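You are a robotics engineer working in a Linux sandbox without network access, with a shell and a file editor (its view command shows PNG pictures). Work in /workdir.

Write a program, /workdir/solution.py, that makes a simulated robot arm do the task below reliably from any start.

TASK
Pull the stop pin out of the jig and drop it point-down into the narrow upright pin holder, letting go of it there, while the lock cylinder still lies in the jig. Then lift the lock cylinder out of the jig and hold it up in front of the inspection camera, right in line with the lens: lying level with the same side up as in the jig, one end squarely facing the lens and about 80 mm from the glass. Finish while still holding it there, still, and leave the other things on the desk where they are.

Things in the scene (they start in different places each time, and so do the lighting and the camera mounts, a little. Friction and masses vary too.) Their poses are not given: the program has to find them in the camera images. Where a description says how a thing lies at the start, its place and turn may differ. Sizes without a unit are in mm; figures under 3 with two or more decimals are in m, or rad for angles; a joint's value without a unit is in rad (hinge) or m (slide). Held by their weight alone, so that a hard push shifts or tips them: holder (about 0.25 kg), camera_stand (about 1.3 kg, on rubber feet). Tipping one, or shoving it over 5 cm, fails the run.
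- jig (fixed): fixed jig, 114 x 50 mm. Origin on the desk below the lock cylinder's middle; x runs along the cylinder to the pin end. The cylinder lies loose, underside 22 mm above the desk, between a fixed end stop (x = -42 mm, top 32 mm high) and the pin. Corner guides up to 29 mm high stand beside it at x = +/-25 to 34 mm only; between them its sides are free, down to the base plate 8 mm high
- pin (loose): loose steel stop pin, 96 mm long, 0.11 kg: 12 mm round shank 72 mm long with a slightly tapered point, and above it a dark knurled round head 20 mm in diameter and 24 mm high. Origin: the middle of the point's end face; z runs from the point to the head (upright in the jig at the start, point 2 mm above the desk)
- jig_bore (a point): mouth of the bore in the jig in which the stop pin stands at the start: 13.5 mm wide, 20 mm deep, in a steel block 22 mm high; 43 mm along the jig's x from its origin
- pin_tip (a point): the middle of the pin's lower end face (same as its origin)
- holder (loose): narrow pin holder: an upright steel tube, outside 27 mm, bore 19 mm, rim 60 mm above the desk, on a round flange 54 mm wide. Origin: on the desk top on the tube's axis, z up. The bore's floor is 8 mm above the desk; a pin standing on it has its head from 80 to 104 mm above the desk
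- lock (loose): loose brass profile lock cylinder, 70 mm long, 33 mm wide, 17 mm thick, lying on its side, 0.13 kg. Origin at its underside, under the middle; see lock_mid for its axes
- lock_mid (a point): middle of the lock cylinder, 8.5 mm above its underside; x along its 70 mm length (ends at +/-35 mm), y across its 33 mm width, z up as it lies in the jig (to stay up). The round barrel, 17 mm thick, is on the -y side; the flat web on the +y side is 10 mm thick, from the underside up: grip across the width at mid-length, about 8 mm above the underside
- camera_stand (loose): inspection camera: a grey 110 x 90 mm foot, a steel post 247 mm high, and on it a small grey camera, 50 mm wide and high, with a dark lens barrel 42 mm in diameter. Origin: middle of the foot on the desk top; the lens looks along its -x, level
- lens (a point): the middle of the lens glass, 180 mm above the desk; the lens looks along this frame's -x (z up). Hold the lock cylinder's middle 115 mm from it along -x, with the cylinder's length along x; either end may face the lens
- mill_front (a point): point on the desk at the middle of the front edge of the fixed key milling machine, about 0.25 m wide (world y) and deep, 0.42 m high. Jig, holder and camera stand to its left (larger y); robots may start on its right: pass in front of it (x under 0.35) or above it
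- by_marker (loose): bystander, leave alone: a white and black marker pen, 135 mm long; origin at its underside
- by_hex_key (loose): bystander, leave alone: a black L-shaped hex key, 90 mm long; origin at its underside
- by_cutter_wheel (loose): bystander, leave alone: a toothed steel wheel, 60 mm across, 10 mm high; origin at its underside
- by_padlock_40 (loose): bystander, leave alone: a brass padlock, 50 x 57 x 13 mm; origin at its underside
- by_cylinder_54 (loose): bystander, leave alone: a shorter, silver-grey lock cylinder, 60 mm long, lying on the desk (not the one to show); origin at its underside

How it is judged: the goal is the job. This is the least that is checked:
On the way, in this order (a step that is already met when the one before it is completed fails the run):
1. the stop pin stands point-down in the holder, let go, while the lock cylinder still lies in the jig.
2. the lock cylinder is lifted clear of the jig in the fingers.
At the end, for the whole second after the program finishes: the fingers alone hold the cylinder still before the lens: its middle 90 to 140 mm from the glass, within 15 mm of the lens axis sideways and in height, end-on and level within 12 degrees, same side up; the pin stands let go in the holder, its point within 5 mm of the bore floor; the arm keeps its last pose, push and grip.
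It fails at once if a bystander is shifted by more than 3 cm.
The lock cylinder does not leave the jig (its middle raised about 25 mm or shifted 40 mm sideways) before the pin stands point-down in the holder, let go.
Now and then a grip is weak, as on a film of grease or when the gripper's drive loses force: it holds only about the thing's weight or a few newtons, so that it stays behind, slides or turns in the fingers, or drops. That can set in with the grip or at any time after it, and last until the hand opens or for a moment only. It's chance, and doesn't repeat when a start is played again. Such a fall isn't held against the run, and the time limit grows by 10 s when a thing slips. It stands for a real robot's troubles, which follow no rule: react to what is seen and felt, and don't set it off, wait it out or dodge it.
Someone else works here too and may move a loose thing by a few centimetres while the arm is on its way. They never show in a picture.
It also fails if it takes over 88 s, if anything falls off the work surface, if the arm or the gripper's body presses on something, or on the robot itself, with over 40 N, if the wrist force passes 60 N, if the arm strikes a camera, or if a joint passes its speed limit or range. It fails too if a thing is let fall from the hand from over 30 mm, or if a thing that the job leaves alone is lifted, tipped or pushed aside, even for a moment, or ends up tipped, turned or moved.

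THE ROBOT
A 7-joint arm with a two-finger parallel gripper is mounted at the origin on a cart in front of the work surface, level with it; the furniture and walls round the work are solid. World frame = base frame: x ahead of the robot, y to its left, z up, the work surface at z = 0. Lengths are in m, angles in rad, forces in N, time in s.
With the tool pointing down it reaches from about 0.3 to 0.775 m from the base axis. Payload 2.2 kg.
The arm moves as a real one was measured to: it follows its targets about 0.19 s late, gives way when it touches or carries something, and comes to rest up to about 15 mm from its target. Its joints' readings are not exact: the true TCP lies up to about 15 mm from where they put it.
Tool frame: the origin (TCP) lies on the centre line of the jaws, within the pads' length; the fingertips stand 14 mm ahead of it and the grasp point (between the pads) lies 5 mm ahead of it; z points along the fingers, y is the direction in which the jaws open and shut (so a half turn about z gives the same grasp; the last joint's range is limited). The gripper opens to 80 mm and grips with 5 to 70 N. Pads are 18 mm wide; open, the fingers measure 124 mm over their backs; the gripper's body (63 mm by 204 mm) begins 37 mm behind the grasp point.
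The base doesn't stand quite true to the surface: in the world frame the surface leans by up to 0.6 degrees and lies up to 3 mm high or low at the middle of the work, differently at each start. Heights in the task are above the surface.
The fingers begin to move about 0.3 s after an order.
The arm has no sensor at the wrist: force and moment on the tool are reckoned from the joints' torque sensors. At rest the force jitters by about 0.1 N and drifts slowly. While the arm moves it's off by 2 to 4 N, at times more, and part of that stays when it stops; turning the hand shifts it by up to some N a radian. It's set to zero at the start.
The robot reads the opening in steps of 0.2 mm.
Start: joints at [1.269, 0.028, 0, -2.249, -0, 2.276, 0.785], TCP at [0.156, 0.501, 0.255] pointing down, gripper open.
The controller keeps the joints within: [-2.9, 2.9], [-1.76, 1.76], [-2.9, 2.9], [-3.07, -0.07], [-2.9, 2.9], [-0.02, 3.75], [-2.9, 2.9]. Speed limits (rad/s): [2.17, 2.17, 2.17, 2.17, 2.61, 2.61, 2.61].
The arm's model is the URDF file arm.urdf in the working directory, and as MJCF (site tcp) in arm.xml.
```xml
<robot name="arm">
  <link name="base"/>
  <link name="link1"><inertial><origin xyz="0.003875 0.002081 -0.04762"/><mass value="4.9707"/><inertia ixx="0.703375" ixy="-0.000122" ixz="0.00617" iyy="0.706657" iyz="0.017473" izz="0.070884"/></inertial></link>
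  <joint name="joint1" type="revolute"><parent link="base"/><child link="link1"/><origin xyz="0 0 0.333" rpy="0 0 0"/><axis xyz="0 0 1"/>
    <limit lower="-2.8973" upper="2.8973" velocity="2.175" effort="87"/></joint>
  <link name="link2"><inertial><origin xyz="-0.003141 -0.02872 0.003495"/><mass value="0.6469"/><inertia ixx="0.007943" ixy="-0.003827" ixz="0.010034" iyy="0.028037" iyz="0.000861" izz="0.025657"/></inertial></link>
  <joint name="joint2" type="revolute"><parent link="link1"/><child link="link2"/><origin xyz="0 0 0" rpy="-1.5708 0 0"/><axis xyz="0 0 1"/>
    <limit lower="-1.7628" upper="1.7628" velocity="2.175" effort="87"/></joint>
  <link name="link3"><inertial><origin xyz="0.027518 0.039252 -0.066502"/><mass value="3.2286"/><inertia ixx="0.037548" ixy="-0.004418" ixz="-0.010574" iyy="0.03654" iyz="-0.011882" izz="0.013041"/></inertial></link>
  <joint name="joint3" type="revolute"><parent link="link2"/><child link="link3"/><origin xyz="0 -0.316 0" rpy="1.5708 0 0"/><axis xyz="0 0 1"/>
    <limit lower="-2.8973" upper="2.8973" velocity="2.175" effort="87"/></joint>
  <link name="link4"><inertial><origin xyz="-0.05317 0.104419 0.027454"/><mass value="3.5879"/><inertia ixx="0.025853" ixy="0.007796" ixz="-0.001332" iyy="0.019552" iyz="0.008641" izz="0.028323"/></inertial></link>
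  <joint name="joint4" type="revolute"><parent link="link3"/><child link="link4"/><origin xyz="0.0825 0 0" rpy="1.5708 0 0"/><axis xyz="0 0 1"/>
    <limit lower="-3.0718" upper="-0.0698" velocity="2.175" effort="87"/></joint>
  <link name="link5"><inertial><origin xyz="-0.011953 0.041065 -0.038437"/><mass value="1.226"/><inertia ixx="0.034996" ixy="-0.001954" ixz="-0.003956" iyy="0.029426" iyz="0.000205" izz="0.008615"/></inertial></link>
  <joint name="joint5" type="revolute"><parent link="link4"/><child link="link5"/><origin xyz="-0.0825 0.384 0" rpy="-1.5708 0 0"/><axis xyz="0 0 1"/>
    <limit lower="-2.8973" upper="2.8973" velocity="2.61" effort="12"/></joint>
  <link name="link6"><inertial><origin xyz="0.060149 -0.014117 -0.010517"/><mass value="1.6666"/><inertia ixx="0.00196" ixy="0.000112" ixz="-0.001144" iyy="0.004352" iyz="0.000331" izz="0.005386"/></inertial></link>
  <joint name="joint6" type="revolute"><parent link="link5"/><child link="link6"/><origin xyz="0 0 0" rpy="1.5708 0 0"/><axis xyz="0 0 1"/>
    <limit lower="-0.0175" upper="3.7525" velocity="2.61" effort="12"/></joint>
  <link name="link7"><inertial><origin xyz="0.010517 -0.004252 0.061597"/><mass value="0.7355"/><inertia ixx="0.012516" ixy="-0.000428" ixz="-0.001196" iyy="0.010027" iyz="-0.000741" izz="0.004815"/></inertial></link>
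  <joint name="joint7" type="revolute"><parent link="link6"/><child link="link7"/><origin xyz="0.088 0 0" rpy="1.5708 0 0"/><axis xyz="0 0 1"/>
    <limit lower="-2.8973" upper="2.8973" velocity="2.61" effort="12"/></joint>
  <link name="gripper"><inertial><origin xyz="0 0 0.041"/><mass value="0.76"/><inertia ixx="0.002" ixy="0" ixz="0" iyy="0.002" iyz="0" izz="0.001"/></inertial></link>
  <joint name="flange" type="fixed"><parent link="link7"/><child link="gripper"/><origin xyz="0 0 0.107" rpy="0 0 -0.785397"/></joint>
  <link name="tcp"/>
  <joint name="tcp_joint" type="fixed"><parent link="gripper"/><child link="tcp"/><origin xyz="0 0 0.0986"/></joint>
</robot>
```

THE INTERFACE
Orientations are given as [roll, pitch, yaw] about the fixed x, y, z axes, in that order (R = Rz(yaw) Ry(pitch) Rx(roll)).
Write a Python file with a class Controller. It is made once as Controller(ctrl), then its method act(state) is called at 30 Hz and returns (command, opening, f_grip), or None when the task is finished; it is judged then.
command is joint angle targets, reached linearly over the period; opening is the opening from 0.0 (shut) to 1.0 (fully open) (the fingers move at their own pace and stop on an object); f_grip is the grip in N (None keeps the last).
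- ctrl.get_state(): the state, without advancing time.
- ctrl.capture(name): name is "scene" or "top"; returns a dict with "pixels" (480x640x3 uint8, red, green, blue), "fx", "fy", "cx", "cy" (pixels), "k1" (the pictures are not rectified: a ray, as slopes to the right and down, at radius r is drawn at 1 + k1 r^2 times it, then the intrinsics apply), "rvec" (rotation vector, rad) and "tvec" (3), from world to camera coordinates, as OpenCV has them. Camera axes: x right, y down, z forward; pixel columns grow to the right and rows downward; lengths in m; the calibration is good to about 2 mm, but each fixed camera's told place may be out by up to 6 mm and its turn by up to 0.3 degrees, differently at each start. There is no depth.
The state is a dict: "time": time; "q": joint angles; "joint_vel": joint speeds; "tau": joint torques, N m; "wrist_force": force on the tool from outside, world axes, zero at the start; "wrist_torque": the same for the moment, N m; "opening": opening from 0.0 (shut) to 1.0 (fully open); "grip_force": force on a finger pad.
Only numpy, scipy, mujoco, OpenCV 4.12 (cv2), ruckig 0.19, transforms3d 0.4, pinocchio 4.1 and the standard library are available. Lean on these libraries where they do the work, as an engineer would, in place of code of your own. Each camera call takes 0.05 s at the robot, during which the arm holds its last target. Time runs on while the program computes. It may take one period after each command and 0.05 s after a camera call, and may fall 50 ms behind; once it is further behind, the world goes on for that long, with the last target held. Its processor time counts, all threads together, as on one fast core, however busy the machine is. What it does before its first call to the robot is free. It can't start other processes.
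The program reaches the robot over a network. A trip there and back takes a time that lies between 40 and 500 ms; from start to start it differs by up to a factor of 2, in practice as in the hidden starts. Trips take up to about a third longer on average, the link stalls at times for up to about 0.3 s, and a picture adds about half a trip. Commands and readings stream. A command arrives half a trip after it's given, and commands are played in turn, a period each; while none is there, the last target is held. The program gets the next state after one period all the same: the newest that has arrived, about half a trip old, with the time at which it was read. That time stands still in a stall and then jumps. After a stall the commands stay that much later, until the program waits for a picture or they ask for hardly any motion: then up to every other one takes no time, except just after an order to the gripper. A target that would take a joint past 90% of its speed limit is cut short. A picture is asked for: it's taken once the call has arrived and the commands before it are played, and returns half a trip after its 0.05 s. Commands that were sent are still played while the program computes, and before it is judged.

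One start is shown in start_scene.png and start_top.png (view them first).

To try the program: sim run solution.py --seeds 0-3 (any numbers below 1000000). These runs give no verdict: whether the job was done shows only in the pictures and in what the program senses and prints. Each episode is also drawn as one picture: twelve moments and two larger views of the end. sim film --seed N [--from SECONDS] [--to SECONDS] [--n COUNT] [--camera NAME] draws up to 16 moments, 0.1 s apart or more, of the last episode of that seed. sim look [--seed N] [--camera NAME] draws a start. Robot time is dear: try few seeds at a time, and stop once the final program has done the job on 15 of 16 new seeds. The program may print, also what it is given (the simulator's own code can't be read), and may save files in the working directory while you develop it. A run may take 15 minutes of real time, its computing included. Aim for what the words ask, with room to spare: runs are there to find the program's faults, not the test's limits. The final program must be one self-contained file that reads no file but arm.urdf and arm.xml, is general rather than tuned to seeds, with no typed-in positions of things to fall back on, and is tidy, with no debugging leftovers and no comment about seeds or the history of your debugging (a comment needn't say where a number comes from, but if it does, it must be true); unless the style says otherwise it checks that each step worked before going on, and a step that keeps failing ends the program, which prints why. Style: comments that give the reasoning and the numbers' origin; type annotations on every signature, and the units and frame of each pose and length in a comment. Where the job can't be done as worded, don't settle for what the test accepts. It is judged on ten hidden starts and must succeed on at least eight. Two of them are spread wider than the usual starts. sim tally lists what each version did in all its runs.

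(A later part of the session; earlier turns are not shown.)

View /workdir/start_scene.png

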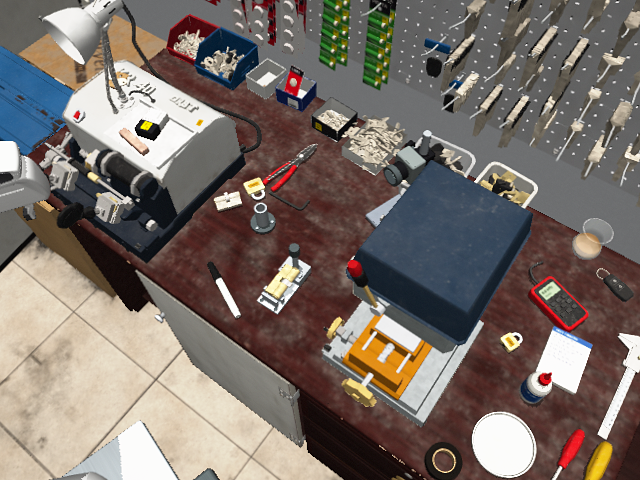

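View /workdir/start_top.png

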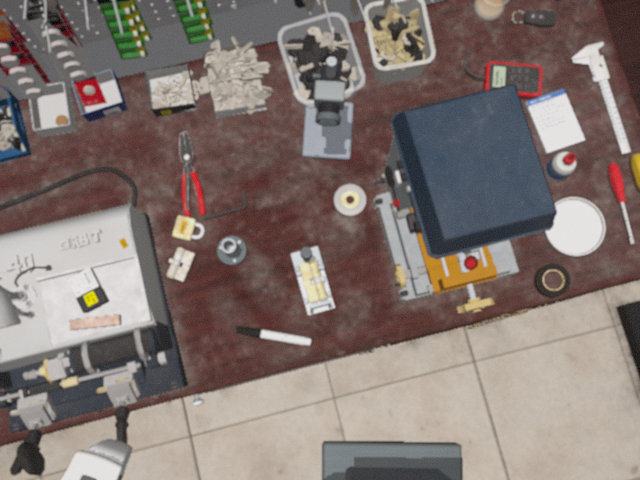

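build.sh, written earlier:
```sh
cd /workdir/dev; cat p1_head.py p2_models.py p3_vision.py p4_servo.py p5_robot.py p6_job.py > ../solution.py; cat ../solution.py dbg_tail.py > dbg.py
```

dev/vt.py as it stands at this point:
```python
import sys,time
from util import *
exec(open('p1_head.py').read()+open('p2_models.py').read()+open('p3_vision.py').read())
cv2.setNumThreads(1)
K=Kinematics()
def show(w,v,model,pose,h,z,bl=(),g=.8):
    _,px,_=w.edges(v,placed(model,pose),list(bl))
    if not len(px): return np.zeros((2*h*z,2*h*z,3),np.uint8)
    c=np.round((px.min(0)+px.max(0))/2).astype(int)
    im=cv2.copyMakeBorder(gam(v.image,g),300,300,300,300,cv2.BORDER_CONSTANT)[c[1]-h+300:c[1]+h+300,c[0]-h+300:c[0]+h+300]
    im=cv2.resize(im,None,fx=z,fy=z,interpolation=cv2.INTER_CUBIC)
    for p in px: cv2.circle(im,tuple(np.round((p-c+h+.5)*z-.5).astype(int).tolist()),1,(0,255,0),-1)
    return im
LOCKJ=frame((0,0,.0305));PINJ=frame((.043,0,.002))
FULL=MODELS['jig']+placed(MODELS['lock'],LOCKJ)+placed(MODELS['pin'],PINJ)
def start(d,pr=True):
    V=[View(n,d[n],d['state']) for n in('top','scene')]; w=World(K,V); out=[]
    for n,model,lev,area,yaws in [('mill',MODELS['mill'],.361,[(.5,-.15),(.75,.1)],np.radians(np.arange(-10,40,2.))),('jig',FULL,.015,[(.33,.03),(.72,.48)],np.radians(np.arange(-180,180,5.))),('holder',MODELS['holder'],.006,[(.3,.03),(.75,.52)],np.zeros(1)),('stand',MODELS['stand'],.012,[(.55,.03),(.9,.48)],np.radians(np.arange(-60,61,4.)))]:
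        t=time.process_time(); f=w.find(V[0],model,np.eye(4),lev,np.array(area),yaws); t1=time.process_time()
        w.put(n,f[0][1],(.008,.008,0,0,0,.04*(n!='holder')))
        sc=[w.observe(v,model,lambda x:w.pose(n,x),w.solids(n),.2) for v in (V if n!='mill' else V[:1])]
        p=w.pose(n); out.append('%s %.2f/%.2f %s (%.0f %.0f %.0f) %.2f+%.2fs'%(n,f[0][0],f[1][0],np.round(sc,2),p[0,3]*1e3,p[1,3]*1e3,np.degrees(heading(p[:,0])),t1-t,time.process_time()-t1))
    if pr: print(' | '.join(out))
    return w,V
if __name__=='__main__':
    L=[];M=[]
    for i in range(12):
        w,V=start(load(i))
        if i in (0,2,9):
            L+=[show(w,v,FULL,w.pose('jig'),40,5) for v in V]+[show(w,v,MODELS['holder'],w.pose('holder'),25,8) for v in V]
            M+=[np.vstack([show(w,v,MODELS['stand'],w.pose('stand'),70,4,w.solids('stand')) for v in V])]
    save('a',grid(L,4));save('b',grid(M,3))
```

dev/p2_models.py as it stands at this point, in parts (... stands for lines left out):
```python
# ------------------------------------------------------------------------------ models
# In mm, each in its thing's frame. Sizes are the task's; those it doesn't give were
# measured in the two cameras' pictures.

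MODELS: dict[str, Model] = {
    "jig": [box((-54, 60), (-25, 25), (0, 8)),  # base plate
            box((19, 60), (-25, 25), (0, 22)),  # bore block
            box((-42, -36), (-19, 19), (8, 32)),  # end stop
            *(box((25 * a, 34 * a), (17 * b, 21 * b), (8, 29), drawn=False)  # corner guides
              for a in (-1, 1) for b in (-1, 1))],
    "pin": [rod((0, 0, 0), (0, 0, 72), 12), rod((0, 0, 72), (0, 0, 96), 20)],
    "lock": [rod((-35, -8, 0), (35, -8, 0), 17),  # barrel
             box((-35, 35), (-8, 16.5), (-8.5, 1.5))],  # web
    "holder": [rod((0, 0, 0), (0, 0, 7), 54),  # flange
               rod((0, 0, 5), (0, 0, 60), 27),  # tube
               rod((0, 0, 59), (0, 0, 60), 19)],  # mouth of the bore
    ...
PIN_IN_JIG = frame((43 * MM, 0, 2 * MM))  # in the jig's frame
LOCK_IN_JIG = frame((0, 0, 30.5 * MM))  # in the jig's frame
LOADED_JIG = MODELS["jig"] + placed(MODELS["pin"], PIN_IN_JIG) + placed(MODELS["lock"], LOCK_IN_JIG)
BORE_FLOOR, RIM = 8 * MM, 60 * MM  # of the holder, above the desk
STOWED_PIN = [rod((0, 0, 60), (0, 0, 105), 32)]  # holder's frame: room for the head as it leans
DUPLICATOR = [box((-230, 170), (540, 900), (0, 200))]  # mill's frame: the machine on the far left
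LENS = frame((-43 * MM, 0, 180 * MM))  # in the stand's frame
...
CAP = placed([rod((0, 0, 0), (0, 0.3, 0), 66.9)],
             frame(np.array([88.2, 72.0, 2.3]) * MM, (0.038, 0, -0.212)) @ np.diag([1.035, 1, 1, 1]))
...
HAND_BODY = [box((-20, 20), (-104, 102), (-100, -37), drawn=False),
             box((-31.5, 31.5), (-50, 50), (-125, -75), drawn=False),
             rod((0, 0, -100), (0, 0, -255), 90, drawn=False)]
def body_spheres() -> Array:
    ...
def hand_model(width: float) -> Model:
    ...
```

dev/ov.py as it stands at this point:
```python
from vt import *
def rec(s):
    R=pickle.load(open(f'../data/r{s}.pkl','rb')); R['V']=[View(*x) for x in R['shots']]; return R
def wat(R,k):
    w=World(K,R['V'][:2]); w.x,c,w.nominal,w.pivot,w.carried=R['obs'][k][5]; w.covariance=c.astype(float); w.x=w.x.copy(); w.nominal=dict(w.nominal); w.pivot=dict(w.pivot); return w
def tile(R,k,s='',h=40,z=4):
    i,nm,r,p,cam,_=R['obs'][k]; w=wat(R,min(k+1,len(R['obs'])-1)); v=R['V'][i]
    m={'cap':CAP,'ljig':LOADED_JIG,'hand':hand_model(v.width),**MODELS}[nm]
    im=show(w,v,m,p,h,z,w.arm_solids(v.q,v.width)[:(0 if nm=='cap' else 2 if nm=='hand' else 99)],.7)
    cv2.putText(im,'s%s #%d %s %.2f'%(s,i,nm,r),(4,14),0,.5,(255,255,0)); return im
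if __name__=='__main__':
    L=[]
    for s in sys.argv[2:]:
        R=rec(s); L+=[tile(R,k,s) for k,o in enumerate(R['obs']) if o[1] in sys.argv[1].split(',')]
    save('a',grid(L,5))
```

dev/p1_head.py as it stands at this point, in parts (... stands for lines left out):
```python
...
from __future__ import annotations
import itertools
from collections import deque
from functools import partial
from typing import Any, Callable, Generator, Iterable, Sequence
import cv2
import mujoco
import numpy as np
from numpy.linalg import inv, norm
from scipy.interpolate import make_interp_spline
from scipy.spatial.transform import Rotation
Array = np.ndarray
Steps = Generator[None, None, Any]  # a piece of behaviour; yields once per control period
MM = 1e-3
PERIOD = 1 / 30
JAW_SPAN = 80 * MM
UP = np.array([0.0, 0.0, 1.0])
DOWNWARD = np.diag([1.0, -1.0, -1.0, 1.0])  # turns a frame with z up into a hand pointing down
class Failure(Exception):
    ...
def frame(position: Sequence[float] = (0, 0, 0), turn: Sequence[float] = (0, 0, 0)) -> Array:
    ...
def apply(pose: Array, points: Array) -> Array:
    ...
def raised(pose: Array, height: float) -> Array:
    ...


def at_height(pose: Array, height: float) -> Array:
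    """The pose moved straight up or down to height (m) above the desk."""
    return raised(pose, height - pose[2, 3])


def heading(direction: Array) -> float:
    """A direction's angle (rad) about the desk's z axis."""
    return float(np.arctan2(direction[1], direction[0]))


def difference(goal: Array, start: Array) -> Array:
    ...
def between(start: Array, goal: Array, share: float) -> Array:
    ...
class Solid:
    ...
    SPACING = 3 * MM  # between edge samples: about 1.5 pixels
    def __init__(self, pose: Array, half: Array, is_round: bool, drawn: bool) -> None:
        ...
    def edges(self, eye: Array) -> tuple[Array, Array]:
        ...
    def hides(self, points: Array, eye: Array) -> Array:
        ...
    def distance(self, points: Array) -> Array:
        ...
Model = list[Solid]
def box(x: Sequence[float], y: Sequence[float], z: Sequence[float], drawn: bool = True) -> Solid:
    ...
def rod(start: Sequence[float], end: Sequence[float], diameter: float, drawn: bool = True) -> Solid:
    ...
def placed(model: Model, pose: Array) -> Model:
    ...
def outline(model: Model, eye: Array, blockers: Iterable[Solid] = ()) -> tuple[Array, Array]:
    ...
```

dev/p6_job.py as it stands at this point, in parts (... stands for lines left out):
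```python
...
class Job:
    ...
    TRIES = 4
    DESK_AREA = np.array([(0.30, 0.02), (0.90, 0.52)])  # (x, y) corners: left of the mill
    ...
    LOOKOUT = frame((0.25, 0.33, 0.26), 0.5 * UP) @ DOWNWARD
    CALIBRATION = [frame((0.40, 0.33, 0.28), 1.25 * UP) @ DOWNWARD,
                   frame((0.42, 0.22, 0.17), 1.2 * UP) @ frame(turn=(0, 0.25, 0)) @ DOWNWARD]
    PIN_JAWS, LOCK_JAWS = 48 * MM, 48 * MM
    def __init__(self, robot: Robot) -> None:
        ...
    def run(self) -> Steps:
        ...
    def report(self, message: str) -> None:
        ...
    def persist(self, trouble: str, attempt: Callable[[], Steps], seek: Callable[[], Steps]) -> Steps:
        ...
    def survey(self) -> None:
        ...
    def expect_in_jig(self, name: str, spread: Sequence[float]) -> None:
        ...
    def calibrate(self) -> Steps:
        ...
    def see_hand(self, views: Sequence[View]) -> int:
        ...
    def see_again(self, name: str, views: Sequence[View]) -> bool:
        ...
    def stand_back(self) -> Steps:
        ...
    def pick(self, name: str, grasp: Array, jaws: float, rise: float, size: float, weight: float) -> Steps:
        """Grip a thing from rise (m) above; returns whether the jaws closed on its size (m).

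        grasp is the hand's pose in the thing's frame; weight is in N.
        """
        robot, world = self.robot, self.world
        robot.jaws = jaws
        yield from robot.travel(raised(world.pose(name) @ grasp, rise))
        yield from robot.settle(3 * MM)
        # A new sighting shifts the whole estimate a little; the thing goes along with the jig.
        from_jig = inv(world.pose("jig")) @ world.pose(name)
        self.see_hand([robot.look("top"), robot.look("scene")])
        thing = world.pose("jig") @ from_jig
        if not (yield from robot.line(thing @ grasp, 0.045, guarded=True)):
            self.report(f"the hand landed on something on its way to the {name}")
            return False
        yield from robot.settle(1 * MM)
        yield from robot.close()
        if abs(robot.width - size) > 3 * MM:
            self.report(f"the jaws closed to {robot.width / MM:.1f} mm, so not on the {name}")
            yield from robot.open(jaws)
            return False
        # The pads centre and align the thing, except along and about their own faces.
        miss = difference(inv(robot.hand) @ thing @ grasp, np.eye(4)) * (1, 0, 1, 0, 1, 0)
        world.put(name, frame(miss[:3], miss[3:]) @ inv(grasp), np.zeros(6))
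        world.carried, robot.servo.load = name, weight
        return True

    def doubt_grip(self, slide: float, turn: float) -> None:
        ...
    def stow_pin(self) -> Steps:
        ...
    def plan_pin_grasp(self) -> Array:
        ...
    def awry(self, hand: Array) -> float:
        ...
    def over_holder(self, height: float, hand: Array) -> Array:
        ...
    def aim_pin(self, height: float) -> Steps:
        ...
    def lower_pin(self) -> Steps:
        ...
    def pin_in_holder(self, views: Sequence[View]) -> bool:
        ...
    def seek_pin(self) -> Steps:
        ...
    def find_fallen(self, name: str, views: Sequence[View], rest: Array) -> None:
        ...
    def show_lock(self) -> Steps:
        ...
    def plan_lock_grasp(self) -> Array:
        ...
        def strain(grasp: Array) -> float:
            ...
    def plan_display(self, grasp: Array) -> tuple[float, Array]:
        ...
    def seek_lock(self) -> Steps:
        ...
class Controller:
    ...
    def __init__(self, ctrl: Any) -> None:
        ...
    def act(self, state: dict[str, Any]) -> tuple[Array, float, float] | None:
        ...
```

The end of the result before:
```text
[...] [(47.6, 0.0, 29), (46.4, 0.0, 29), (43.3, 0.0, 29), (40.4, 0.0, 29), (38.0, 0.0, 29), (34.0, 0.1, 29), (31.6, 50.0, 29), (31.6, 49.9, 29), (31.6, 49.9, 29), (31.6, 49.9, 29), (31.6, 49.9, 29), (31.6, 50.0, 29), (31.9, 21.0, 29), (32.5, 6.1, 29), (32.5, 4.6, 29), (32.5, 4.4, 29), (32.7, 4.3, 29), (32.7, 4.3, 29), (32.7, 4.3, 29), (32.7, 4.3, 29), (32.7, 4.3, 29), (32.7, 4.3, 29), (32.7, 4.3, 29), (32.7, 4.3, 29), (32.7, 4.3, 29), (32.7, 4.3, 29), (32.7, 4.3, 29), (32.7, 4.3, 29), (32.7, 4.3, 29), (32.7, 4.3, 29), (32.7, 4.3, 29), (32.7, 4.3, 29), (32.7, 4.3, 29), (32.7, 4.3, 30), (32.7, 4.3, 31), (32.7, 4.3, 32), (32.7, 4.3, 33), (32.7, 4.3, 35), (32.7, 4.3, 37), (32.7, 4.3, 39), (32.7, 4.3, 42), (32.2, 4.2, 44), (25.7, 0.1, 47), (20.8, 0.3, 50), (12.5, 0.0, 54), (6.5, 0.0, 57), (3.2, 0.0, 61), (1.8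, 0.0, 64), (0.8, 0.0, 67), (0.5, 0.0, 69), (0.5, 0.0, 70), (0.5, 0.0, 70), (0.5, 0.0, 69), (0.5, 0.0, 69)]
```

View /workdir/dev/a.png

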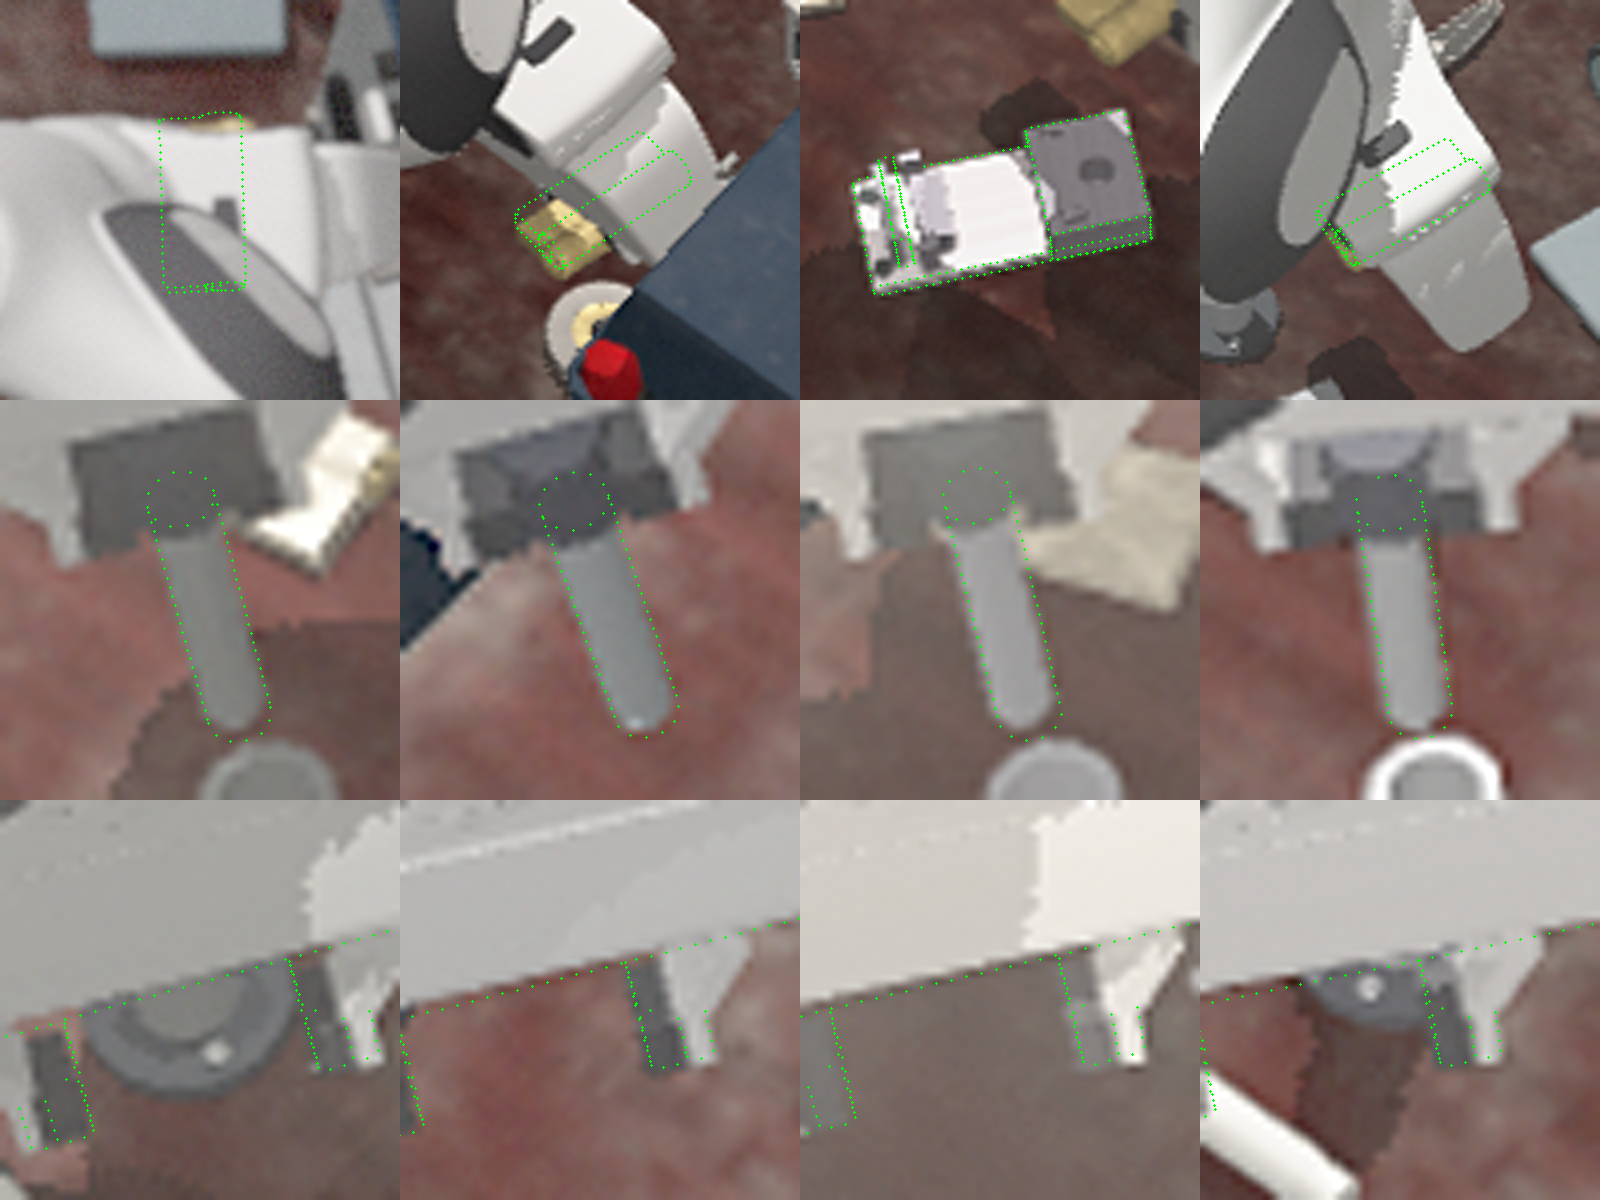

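```bash
cd /workdir/dev; python - <<'E'
s=open('p2_models.py').read()
s=s.replace('''  # end stop
''','''  # end stop
            box((-36, -20), (-17, 17), (8, 22), drawn=False),  # rest
''')
open('p2_models.py','w').write(s)
E
sh build.sh; cp dbg.py x.py; cat >> x.py <<'E'
def run(s):
    r,w=s.robot,s.world
    s.survey(); yield from s.calibrate()
    L=w.pose('lock'); G=lambda roll,y,z: L@frame((0,y*MM,z*MM),(-np.radians(roll),0,0))@DOWNWARD
    yield from r.travel(raised(G(0,0,0),.08)); yield from r.line(G(0,0,0),.05,True)
    for roll,y,z,F in [(0,0,0,20),(19,1,0,20),(23,1,0,20),(15,1,0,20),(26,1.5,1,20),(21,3,0,20),(21,-1,0,20)]:
        r.jaws=.043; ok=yield from r.line(G(roll,y,z),.05,True); yield from r.settle(.001)
        r.GRIP=F;r.servo.trimming=False;h=r.hand;W=[]
        for k in range(36):
            r.jaws-=.0004; yield; W.append((round(r.width*1e3,1),round(r.state['grip_force'])))
        r.jaws=0
        for k in range(45):
            if k==20: r.GRIP=50
            yield; W.append((round(r.width*1e3,1),round(r.state['grip_force'])))
        print(roll,y,z,ok,(inv(h)@r.hand)[:3,3]*1e3,W[24::4])
        r.jaws=.043; yield from r.wait(.8); r.servo.trimming=True
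Job.run=run
E
cd ..; sim run dev/x.py --seeds 7 | grep -v KEY; cd dev; cat > t1.py <<'E'
from ov import *
RS={s:pickle.load(open(f'../data/r{s}.pkl','rb')) for s in (0,4,7,8,9,10,11)}
for F in (4,2.5,1.5):
  View.FAINT=F;o=[];o2=[];o3=[];o4=[]
  for s,R in RS.items():
    R['V']=[View(*x) for x in R['shots'][:10]];k=[i for i,x in enumerate(R['obs']) if x[0]==8 and x[1]=='holder'][0];v=R['V'][8]
    w=wat(R,k);o.append(w.see(v,'holder',0));H=w.pose('holder');o3.append(w.see(v,'pin',0));f=[];g=[]
    for d in ((.09,0,0),(-.07,-.06,0),(0,-.09,0),(.07,-.07,0)):
        w=wat(R,k);w.forget('lock');w.forget('jig');w.put('holder',frame(d)@H,(.016,.016,0,0,0,0));f.append(w.see(v,'holder',0))
    o2.append(max(f))
    w=wat(R,k);P=w.pose('pin');w.put('pin',frame((0,.02,0))@P,(.0015,.0003,.006,.008,.15,0),inv(P));o4.append(w.see(v,'pin',0))
  print(F,np.round(o,2),'false',np.round(o2,2),'pin',np.round(o3,2),'false',np.round(o4,2))
View.FAINT=2
for d0,h in ((8,4),(8,6),(7,5),(9,6)):
  MODELS['pin'][:]=[rod((0,0,0),(0,0,h+1),d0),rod((0,0,h),(0,0,72),12),rod((0,0,72),(0,0,96),20)];o=[]
  for s,R in RS.items():
    k=[i for i,x in enumerate(R['obs']) if x[0]==8 and x[1]=='holder'][0];v=R['V'][8];w=wat(R,k);a=w.hand(v.q)@w.pose('pin');sc=w.see(v,'pin',0);o.append(np.r_[sc,(w.hand(v.q)@w.pose('pin')-a)[:3,3]*1e3])
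  print(d0,h,np.mean(o,0),np.std(o,0))
E
OMP_NUM_THREADS=1 python t1.py
```

```text
seed 7: ran (46.46 s, 1.75 s of it while the program computed)
  peaks (forces smoothed over 0.04 s; joint_speed as a share of its limit): {'wrist_N': 14.61, 'joint_speed': 0.48}
  printed:
    0 0 0 True [ 0.2  0.2 -0. ] [(37.4, 0), (35.9, 0), (34.2, 0), (32.8, 2), (32.0, 20), (32.0, 20), (32.0, 20), (32.0, 20), (32.0, 20), (31.6, 50), (31.6, 50), (31.6, 50), (31.6, 50), (31.6, 50), (31.6, 50)]
    19 1 0 True [0. 0. 0.] [(37.4, 0), (35.9, 0), (34.4, 0), (32.7, 4), (32.0, 20), (32.0, 20), (32.0, 20), (32.0, 20), (32.0, 20), (31.4, 50), (31.4, 50), (31.4, 50), (31.4, 50), (31.4, 50), (31.4, 50)]
    23 1 0 True [0.4 0.3 0.4] [(37.6, 1), (36.0, 1), (34.4, 1), (32.8, 2), (31.9, 20), (31.9, 20), (31.9, 20), (31.9, 20), (31.9, 20), (31.3, 50), (31.3, 50), (31.3, 50), (31.3, 50), (31.3, 50), (31.3, 50)]
    15 1 0 True [ 0.1  0.3 -0.3] [(37.6, 0), (36.0, 0), (34.4, 0), (32.8, 2), (32.0, 20), (32.0, 20), (32.0, 20), (32.0, 20), (32.0, 20), (31.4, 50), (31.4, 50), (31.4, 50), (31.4, 50), (31.4, 50), (31.4, 50)]
    26 1.5 1 True [ 0.1 -1.9  0.2] [(37.7, 1), (36.2, 1), (34.7, 1), (33.1, 1), (31.7, 20), (31.7, 20), (31.7, 20), (31.7, 20), (31.7, 20), (31.1, 50), (31.1, 50), (31.1, 50), (31.1, 50), (31.1, 50), (31.1, 50)]
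    21 3 0 True [-0.3 -0.4 -0.1] [(37.7, 0), (36.2, 0), (34.7, 0), (33.0, 1), (32.0, 20), (32.2, 9), (32.2, 9), (32.2, 9), (32.2, 9), (31.3, 50), (31.3, 50), (31.3, 50), (31.3, 50), (31.3, 50), (31.3, 50)]
    21 -1 0 True [0.5 1.6 0.9] [(37.9, 1), (36.2, 1), (34.7, 2), (33.1, 5), (32.3, 20), (32.3, 20), (32.3, 20), (32.3, 20), (32.3, 20), (32.3, 20), (31.7, 50), (31.7, 50), (31.7, 50), (31.7, 50), (31.7, 50)]
seed 7 drawn, picture: /workdir/pics/film_25_7.png
1 run
4 [0.53 0.65 0.49 0.53 0.67 0.7  0.75] false [0.26 0.2  0.18 0.22 0.25 0.24 0.17] pin [0.54 0.58 0.57 0.54 0.65 0.68 0.75] false [0.4  0.51 0.57 0.33 0.33 0.49 0.47]
2.5 [0.58 0.74 0.62 0.6  0.74 0.79 0.79] false [0.28 0.23 0.2  0.24 0.26 0.24 0.23] pin [0.56 0.66 0.63 0.58 0.71 0.72 0.77] false [0.51 0.6  0.58 0.36 0.37 0.56 0.56]
1.5 [0.62 0.81 0.72 0.66 0.79 0.84 0.82] false [0.3  0.27 0.21 0.25 0.26 0.24 0.29] pin [0.58 0.71 0.67 0.61 0.74 0.75 0.78] false [0.56 0.66 0.58 0.38 0.4  0.57 0.61]
8 4 [ 0.67 -0.43  0.63  0.56] [0.08 0.45 1.16 0.29]
8 6 [ 0.67 -0.48  0.71  0.57] [0.09 0.31 0.53 0.31]
7 5 [ 0.68 -0.42  0.82  0.63] [0.09 0.26 0.5  0.26]
9 6 [ 0.67 -0.46  0.76  0.54] [0.09 0.3  0.5  0.34]
```

```bash
cd /workdir/dev; python -c "
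from ov import *
View.FAINT=2;L=[]
for s in (11,4,8,9,10):
  R=rec(s);v=R['V'][-1]
  for web in ((-8.5,1.5),(-5,5)):
    w=wat(R,-1);m=[MODELS['lock'][0],box((-35,35),(-8,16.5),web)]
    P=w.pose('lock');w.put('lock',P,(.002,.001,.002,.2,.05,.02));bl=placed(hand_model(v.width),w.hand(v.q));del bl[2]
    sc=w.observe(v,m,lambda x:w.hand(v.q,x)@w.pose('lock',x),bl,0);d=w.x[w.slots['lock']];print(s,web,round(sc,2),d[:3]*1e3,np.degrees(d[3:]))
    L.append(show(w,v,m,w.hand(v.q)@w.pose('lock'),20,8,bl,.7))
save('a',grid(L[::2]+L[1::2],5))
"; cd ..; sim film --seed 7 --from 14 --to 30 --n 4 --camera scene
```

View /workdir/dev/a.png

```text
11 (-8.5, 1.5) 0.56 [-0.87 -1.23 -2.96] [-2.81 -2.75  0.59]
11 (-5, 5) 0.59 [-1.27 -1.13 -2.91] [-4.68 -3.11  0.73]
4 (-8.5, 1.5) 0.61 [ 0.77 -0.38 -0.56] [-5.5  -1.15  0.2 ]
4 (-5, 5) 0.63 [ 0.41 -0.55 -1.07] [-12.72  -1.39   0.27]
8 (-8.5, 1.5) 0.59 [ 1.11 -0.5  -0.49] [-4.77 -0.32  0.24]
8 (-5, 5) 0.56 [ 0.73 -0.48 -0.62] [-9.39 -0.62  0.35]
9 (-8.5, 1.5) 0.56 [ 0.44 -0.35 -0.57] [-3.32 -1.34  0.07]
9 (-5, 5) 0.58 [ 0.21 -0.43 -0.83] [-10.28  -1.66   0.21]
10 (-8.5, 1.5) 0.51 [ 1.99 -0.37  0.42] [-2.66  0.79  0.19]
10 (-5, 5) 0.54 [ 1.53 -0.62 -0.3 ] [-7.38  0.09  0.44]
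picture: /workdir/pics/part_0_7.png
```

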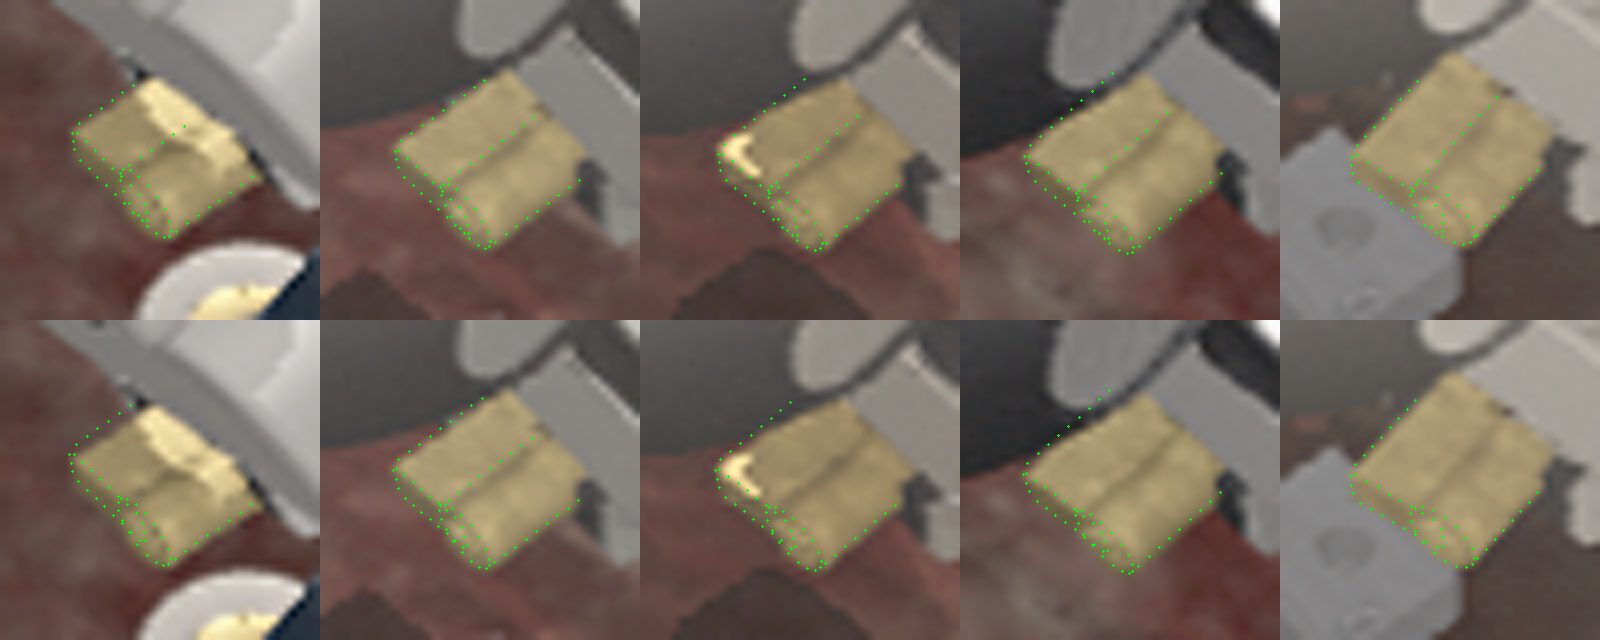

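```bash
cd /workdir/dev; cp dbg.py x.py; cat >> x.py <<'E'
def run(s):
    r,w=s.robot,s.world
    s.survey(); yield from s.calibrate()
    yield from s.pick('lock',frame((0,0,0),(-np.radians(22),0,0))@DOWNWARD,.044,.08,.0325,1.3)
    yield from r.line(at_height(r.aim,.15),.06)
    for p in (.6,.95):
        yield from r.travel(frame((0.40, 0.12, 0.52), 1.2 * UP) @ frame(turn=(0, p, 0)) @ DOWNWARD); yield from r.settle(.003)
        v=r.look('scene'); w.see(v,'lock',2)
    r.servo.trimming=False
Job.run=run
E
sed -i 's/yield from r.line(at_height(r.aim,.15),.06)/yield from r.line(at_height(r.aim,.15),.06); yield from r.travel(frame((.36,.25,.45),UP)@DOWNWARD)/; s/(0.40, 0.12, 0.52)/(0.37,0.18,0.5)/' x.py
cd ..; sim run dev/x.py --seeds 7 ; mv data/run_*.pkl data/rx.pkl; cd dev; python -c "
from ov import *
R=rec('x');w=wat(R,-1);L=[]
print(R['txt'][-3])
for v in R['V'][-2:]: L.append(show(w,v,MODELS['lock'],w.hand(v.q)@w.pose('lock'),40,10,[],.7))
save('a',grid(L,2))"
```

View /workdir/dev/a.png

```text
seed 7: ran (16.64 s, 1.76 s of it while the program computed)
  peaks (forces smoothed over 0.04 s; joint_speed as a share of its limit): {'wrist_N': 8.1, 'joint_speed': 0.58}
  printed:
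    KEY 1947615
      8.8 s  the hand landed on something on its way to the lock
seed 7 drawn, picture: /workdir/pics/film_26_7.png
1 run
  8.8 picked False width 44.1 14.598149035059578 [477.4 177.3  30.5]
```

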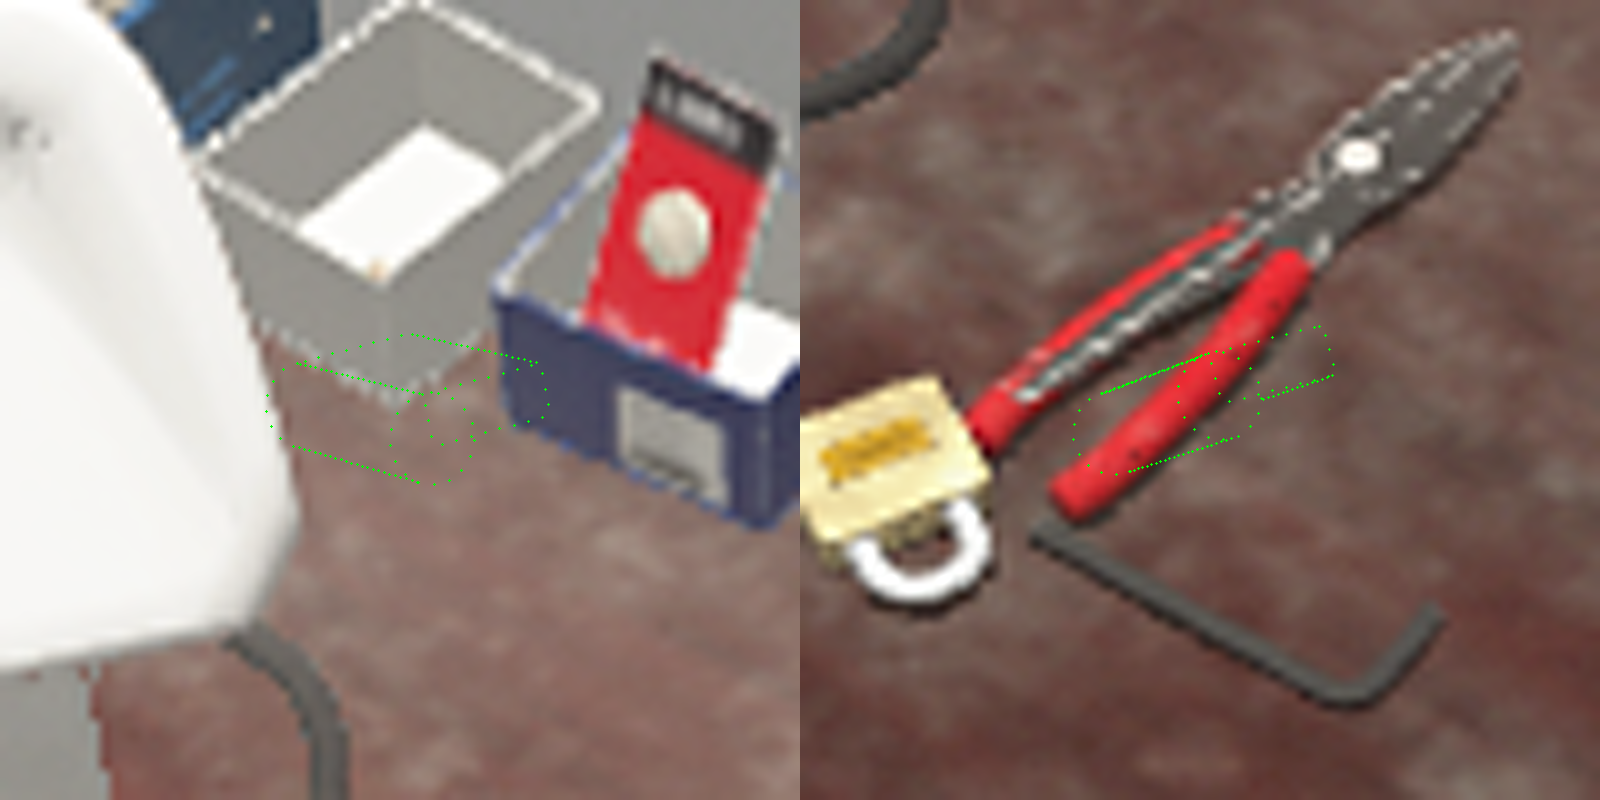

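```bash
cd /workdir/dev; python - <<'E'
s=open('p1_head.py').read()
s=s.replace('''def heading(''','''def backed(hand: Array, distance: float) -> Array:
    """The hand moved up by distance (m) in the plane of its pads, so that they pass what is between them."""
    way = UP - hand[2, 1] * hand[:3, 1]
    return frame(distance * way / norm(way)) @ hand


def heading(''');open('p1_head.py','w').write(s)
s=open('p6_job.py').read().replace("travel(raised(world.pose(name) @ grasp, rise))","travel(backed(world.pose(name) @ grasp, rise))");open('p6_job.py','w').write(s)
x=open('x.py').read();open('xt.py','w').write(x[x.rindex('def run(s)'):].replace('.044','.048'))
E
sh build.sh; cat dbg.py xt.py > x.py; cd ..; sim run dev/x.py --seeds 7 ; mv data/run_*.pkl data/rx.pkl; cd dev; python -c "
from ov import *
R=rec('x');w=wat(R,-1);L=[]
print(R['txt'][-3])
for v in R['V'][-2:]: L.append(show(w,v,MODELS['lock'],w.hand(v.q)@w.pose('lock'),40,10,[],.7))
save('a',grid(L,2))"
```

View /workdir/dev/a.png

```text
seed 7: ran (19.86 s, 1.88 s of it while the program computed)
  peaks (forces smoothed over 0.04 s; joint_speed as a share of its limit): {'wrist_N': 2.7, 'joint_speed': 0.59}
  printed:
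    KEY 1947615
seed 7 drawn, picture: /workdir/pics/film_27_7.png
1 run
 12.2 picked True width 31.4 49.88033476368258 [-0.6  0.   0.7]
```

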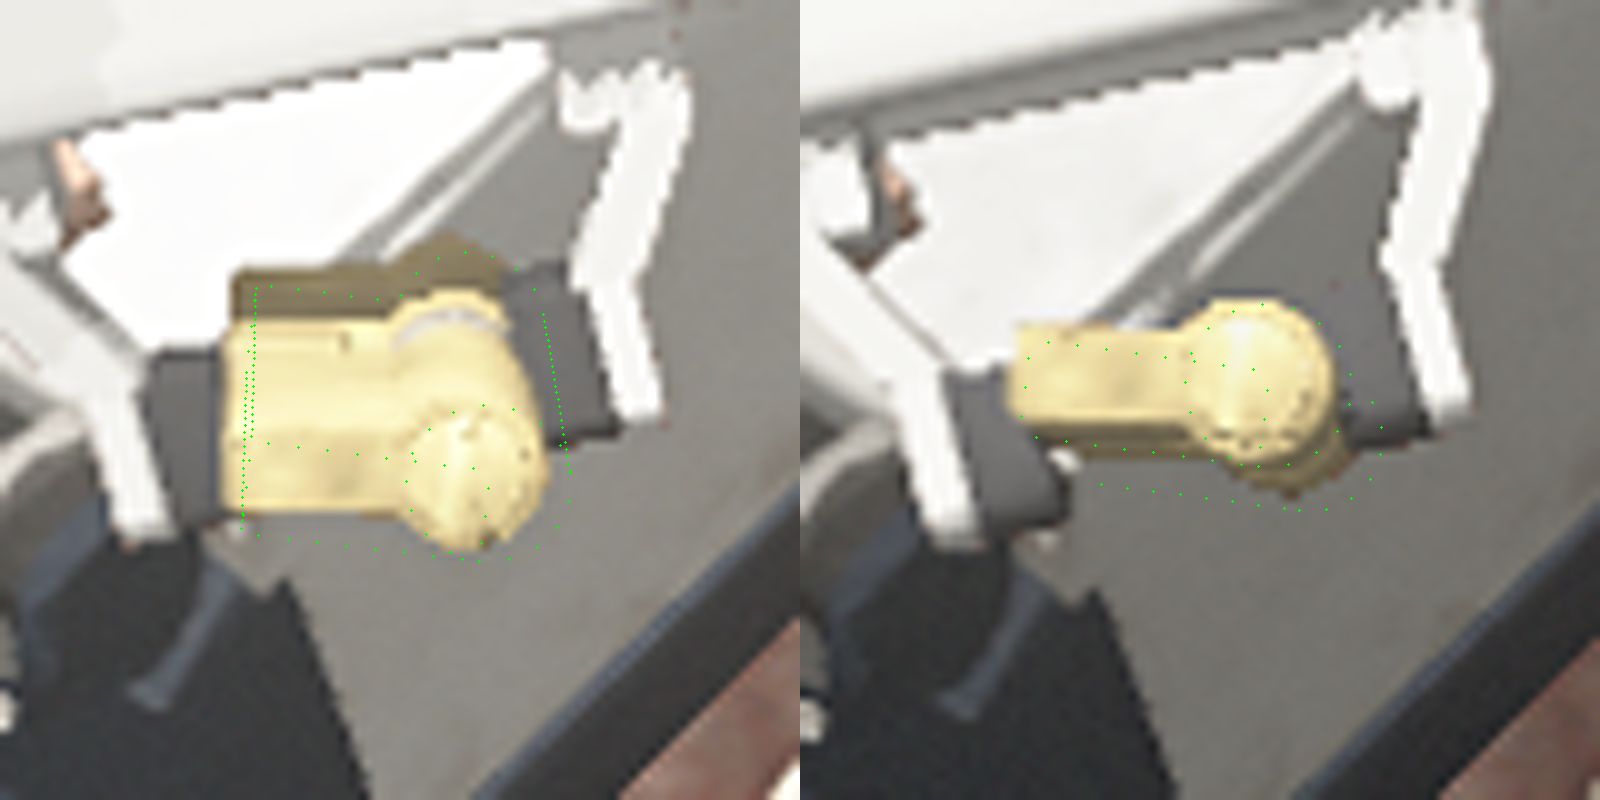

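```bash
cd /workdir/dev; cat > xt.py <<'E'
def run(s):
    r,w=s.robot,s.world
    s.survey(); yield from s.calibrate()
    for roll in (0,10,27):
        s.expect_in_jig('lock',np.zeros(6))
        yield from s.pick('lock',frame((0,0,.002*(roll>20)),(-np.radians(roll),0,0))@DOWNWARD,.048,.08,.0325,1.3)
        a=r.aim
        yield from r.line(at_height(r.aim,.15),.06); yield from r.travel(frame((.36,.25,.45),UP)@DOWNWARD)
        yield from r.travel(frame((0.37,0.18,0.5), 1.2 * UP) @ frame(turn=(0, .9, 0)) @ DOWNWARD); yield from r.settle(.003)
        v=r.look('scene'); w.see(v,'lock',2)
        if roll>20: break
        yield from r.travel(frame((.36,.25,.45),UP)@DOWNWARD); yield from r.travel(at_height(a,.15))
        print((yield from r.line(a,.05,True))); yield from r.settle(.002); yield from r.open(.048); yield from r.line(backed(a,.08),.1)
Job.run=run
E
cat dbg.py xt.py > x.py; cd ..; sim run dev/x.py --seeds 7 ; mv data/run_*.pkl data/ry.pkl; cd dev; python -c "
from ov import *
R=rec('y');L=[]
print([t for t in R['txt'] if 'picked' in t or 'shift' in t])
for k,o in enumerate(R['obs']):
  if o[1]=='lock': w=wat(R,k);v=R['V'][o[0]];L.append(show(w,v,MODELS['lock'],w.hand(v.q)@w.pose('lock'),35,8,[],.9))
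save('a',grid(L,3))
View.FAINT=3
WS=[start(load(i),False) for i in range(12)]
for roll in (0,4,8,12):
 for dy in (-1,0,1):
  m=placed([rod((-35,0,0),(35,0,0),17),box((-35,35),(0,24.5),(-5,5))],frame((0,(-8+dy)*MM,0),(-np.radians(roll),0,0)));sc=[]
  for w,V in WS:
    for v in V:
      _,px,n=w.edges(v,placed(m,w.pose('jig')@LOCKJ),w.solids()); sc.append(v.agreement(px[None],n)[0])
  print(roll,dy,np.reshape(sc,(-1,2)).mean(0).round(3).tolist())
"
```

View /workdir/dev/a.png

```text
seed 7: ran (52.27 s, 1.81 s of it while the program computed)
  peaks (forces smoothed over 0.04 s; joint_speed as a share of its limit): {'wrist_N': 7.81, 'joint_speed': 0.57}
  printed:
    KEY 1947615
    False
    True
seed 7 drawn, picture: /workdir/pics/film_28_7.png
1 run
['   close shift [ 0.1 -0.6 -0.1]', ' 10.4 picked True width 31.7 49.78662087080892 [-0.4  0.   0.5]', '   close shift [ 0.4  0.2 -0.1]', ' 27.2 picked True width 32.5 47.22760456816786 [-0.6  0.   0.6]', '   close shift [ 1.  -1.3  0.8]', ' 45.6 picked True width 30.2 48.81048525036476 [-1.1  0.   0.8]']
0 -1 [0.6110000014305115, 0.5569999814033508]
0 0 [0.609000027179718, 0.574999988079071]
0 1 [0.5860000252723694, 0.5860000252723694]
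4 -1 [0.6110000014305115, 0.5630000233650208]
4 0 [0.6069999933242798, 0.5830000042915344]
4 1 [0.5799999833106995, 0.5929999947547913]
8 -1 [0.6129999756813049, 0.546999990940094]
8 0 [0.6060000061988831, 0.5590000152587891]
8 1 [0.578000009059906, 0.5690000057220459]
12 -1 [0.609000027179718, 0.5199999809265137]
12 0 [0.6010000109672546, 0.5210000276565552]
12 1 [0.574999988079071, 0.531000018119812]
```

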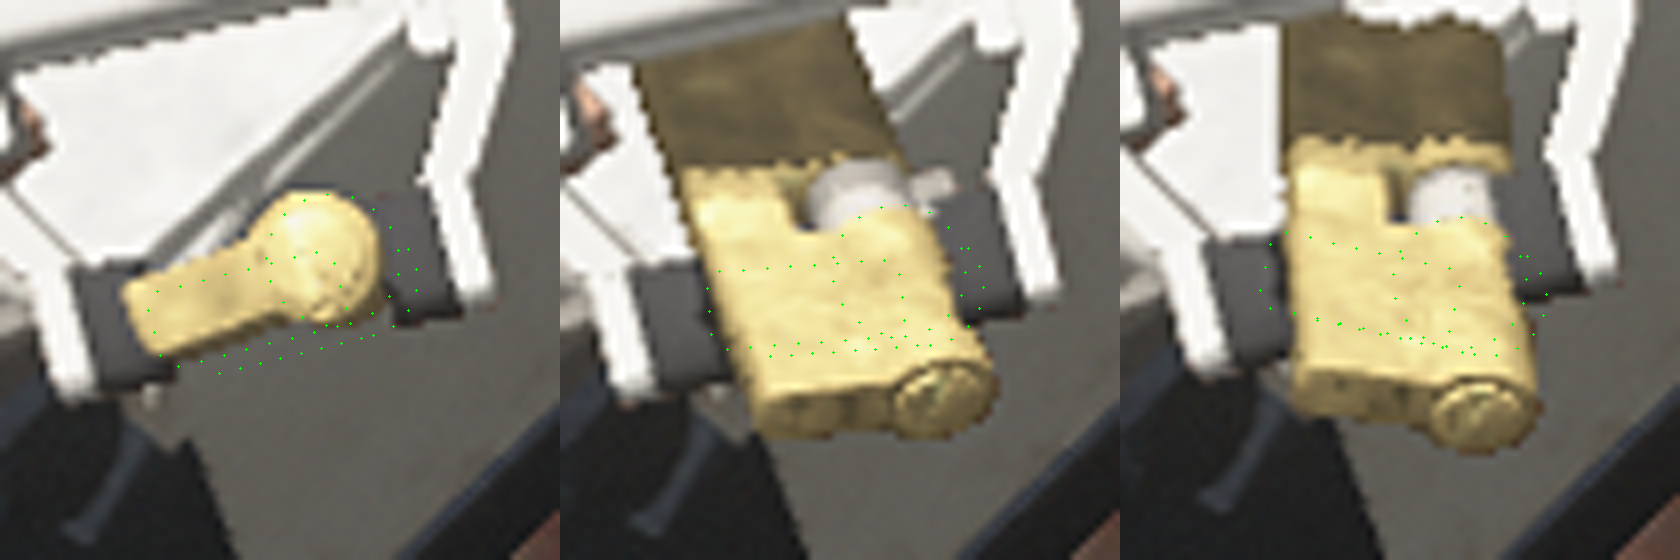

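```bash
cd /workdir; sim film --seed 7 --from 21 --to 36 --n 16 --camera scene; cd dev; python -c "
from ov import *
R=rec('y');g=R['log'];t=np.array([l[0]['time'] for l in g])
save('a',np.vstack([plot([(t,np.clip([l[0]['opening']*80 for l in g],28,36))],1600,200),plot([(t,np.array([l[0]['grip_force'] for l in g]))],1600,200),plot([(t,np.array([l[0]['wrist_force'][j] for l in g])) for j in range(3)],1600,200),plot([(t,np.clip([1e3*l[2][2,3] for l in g],0,100))],1600,200)]))"
```

View /workdir/dev/a.png

```text
picture: /workdir/pics/part_1_7.png
```

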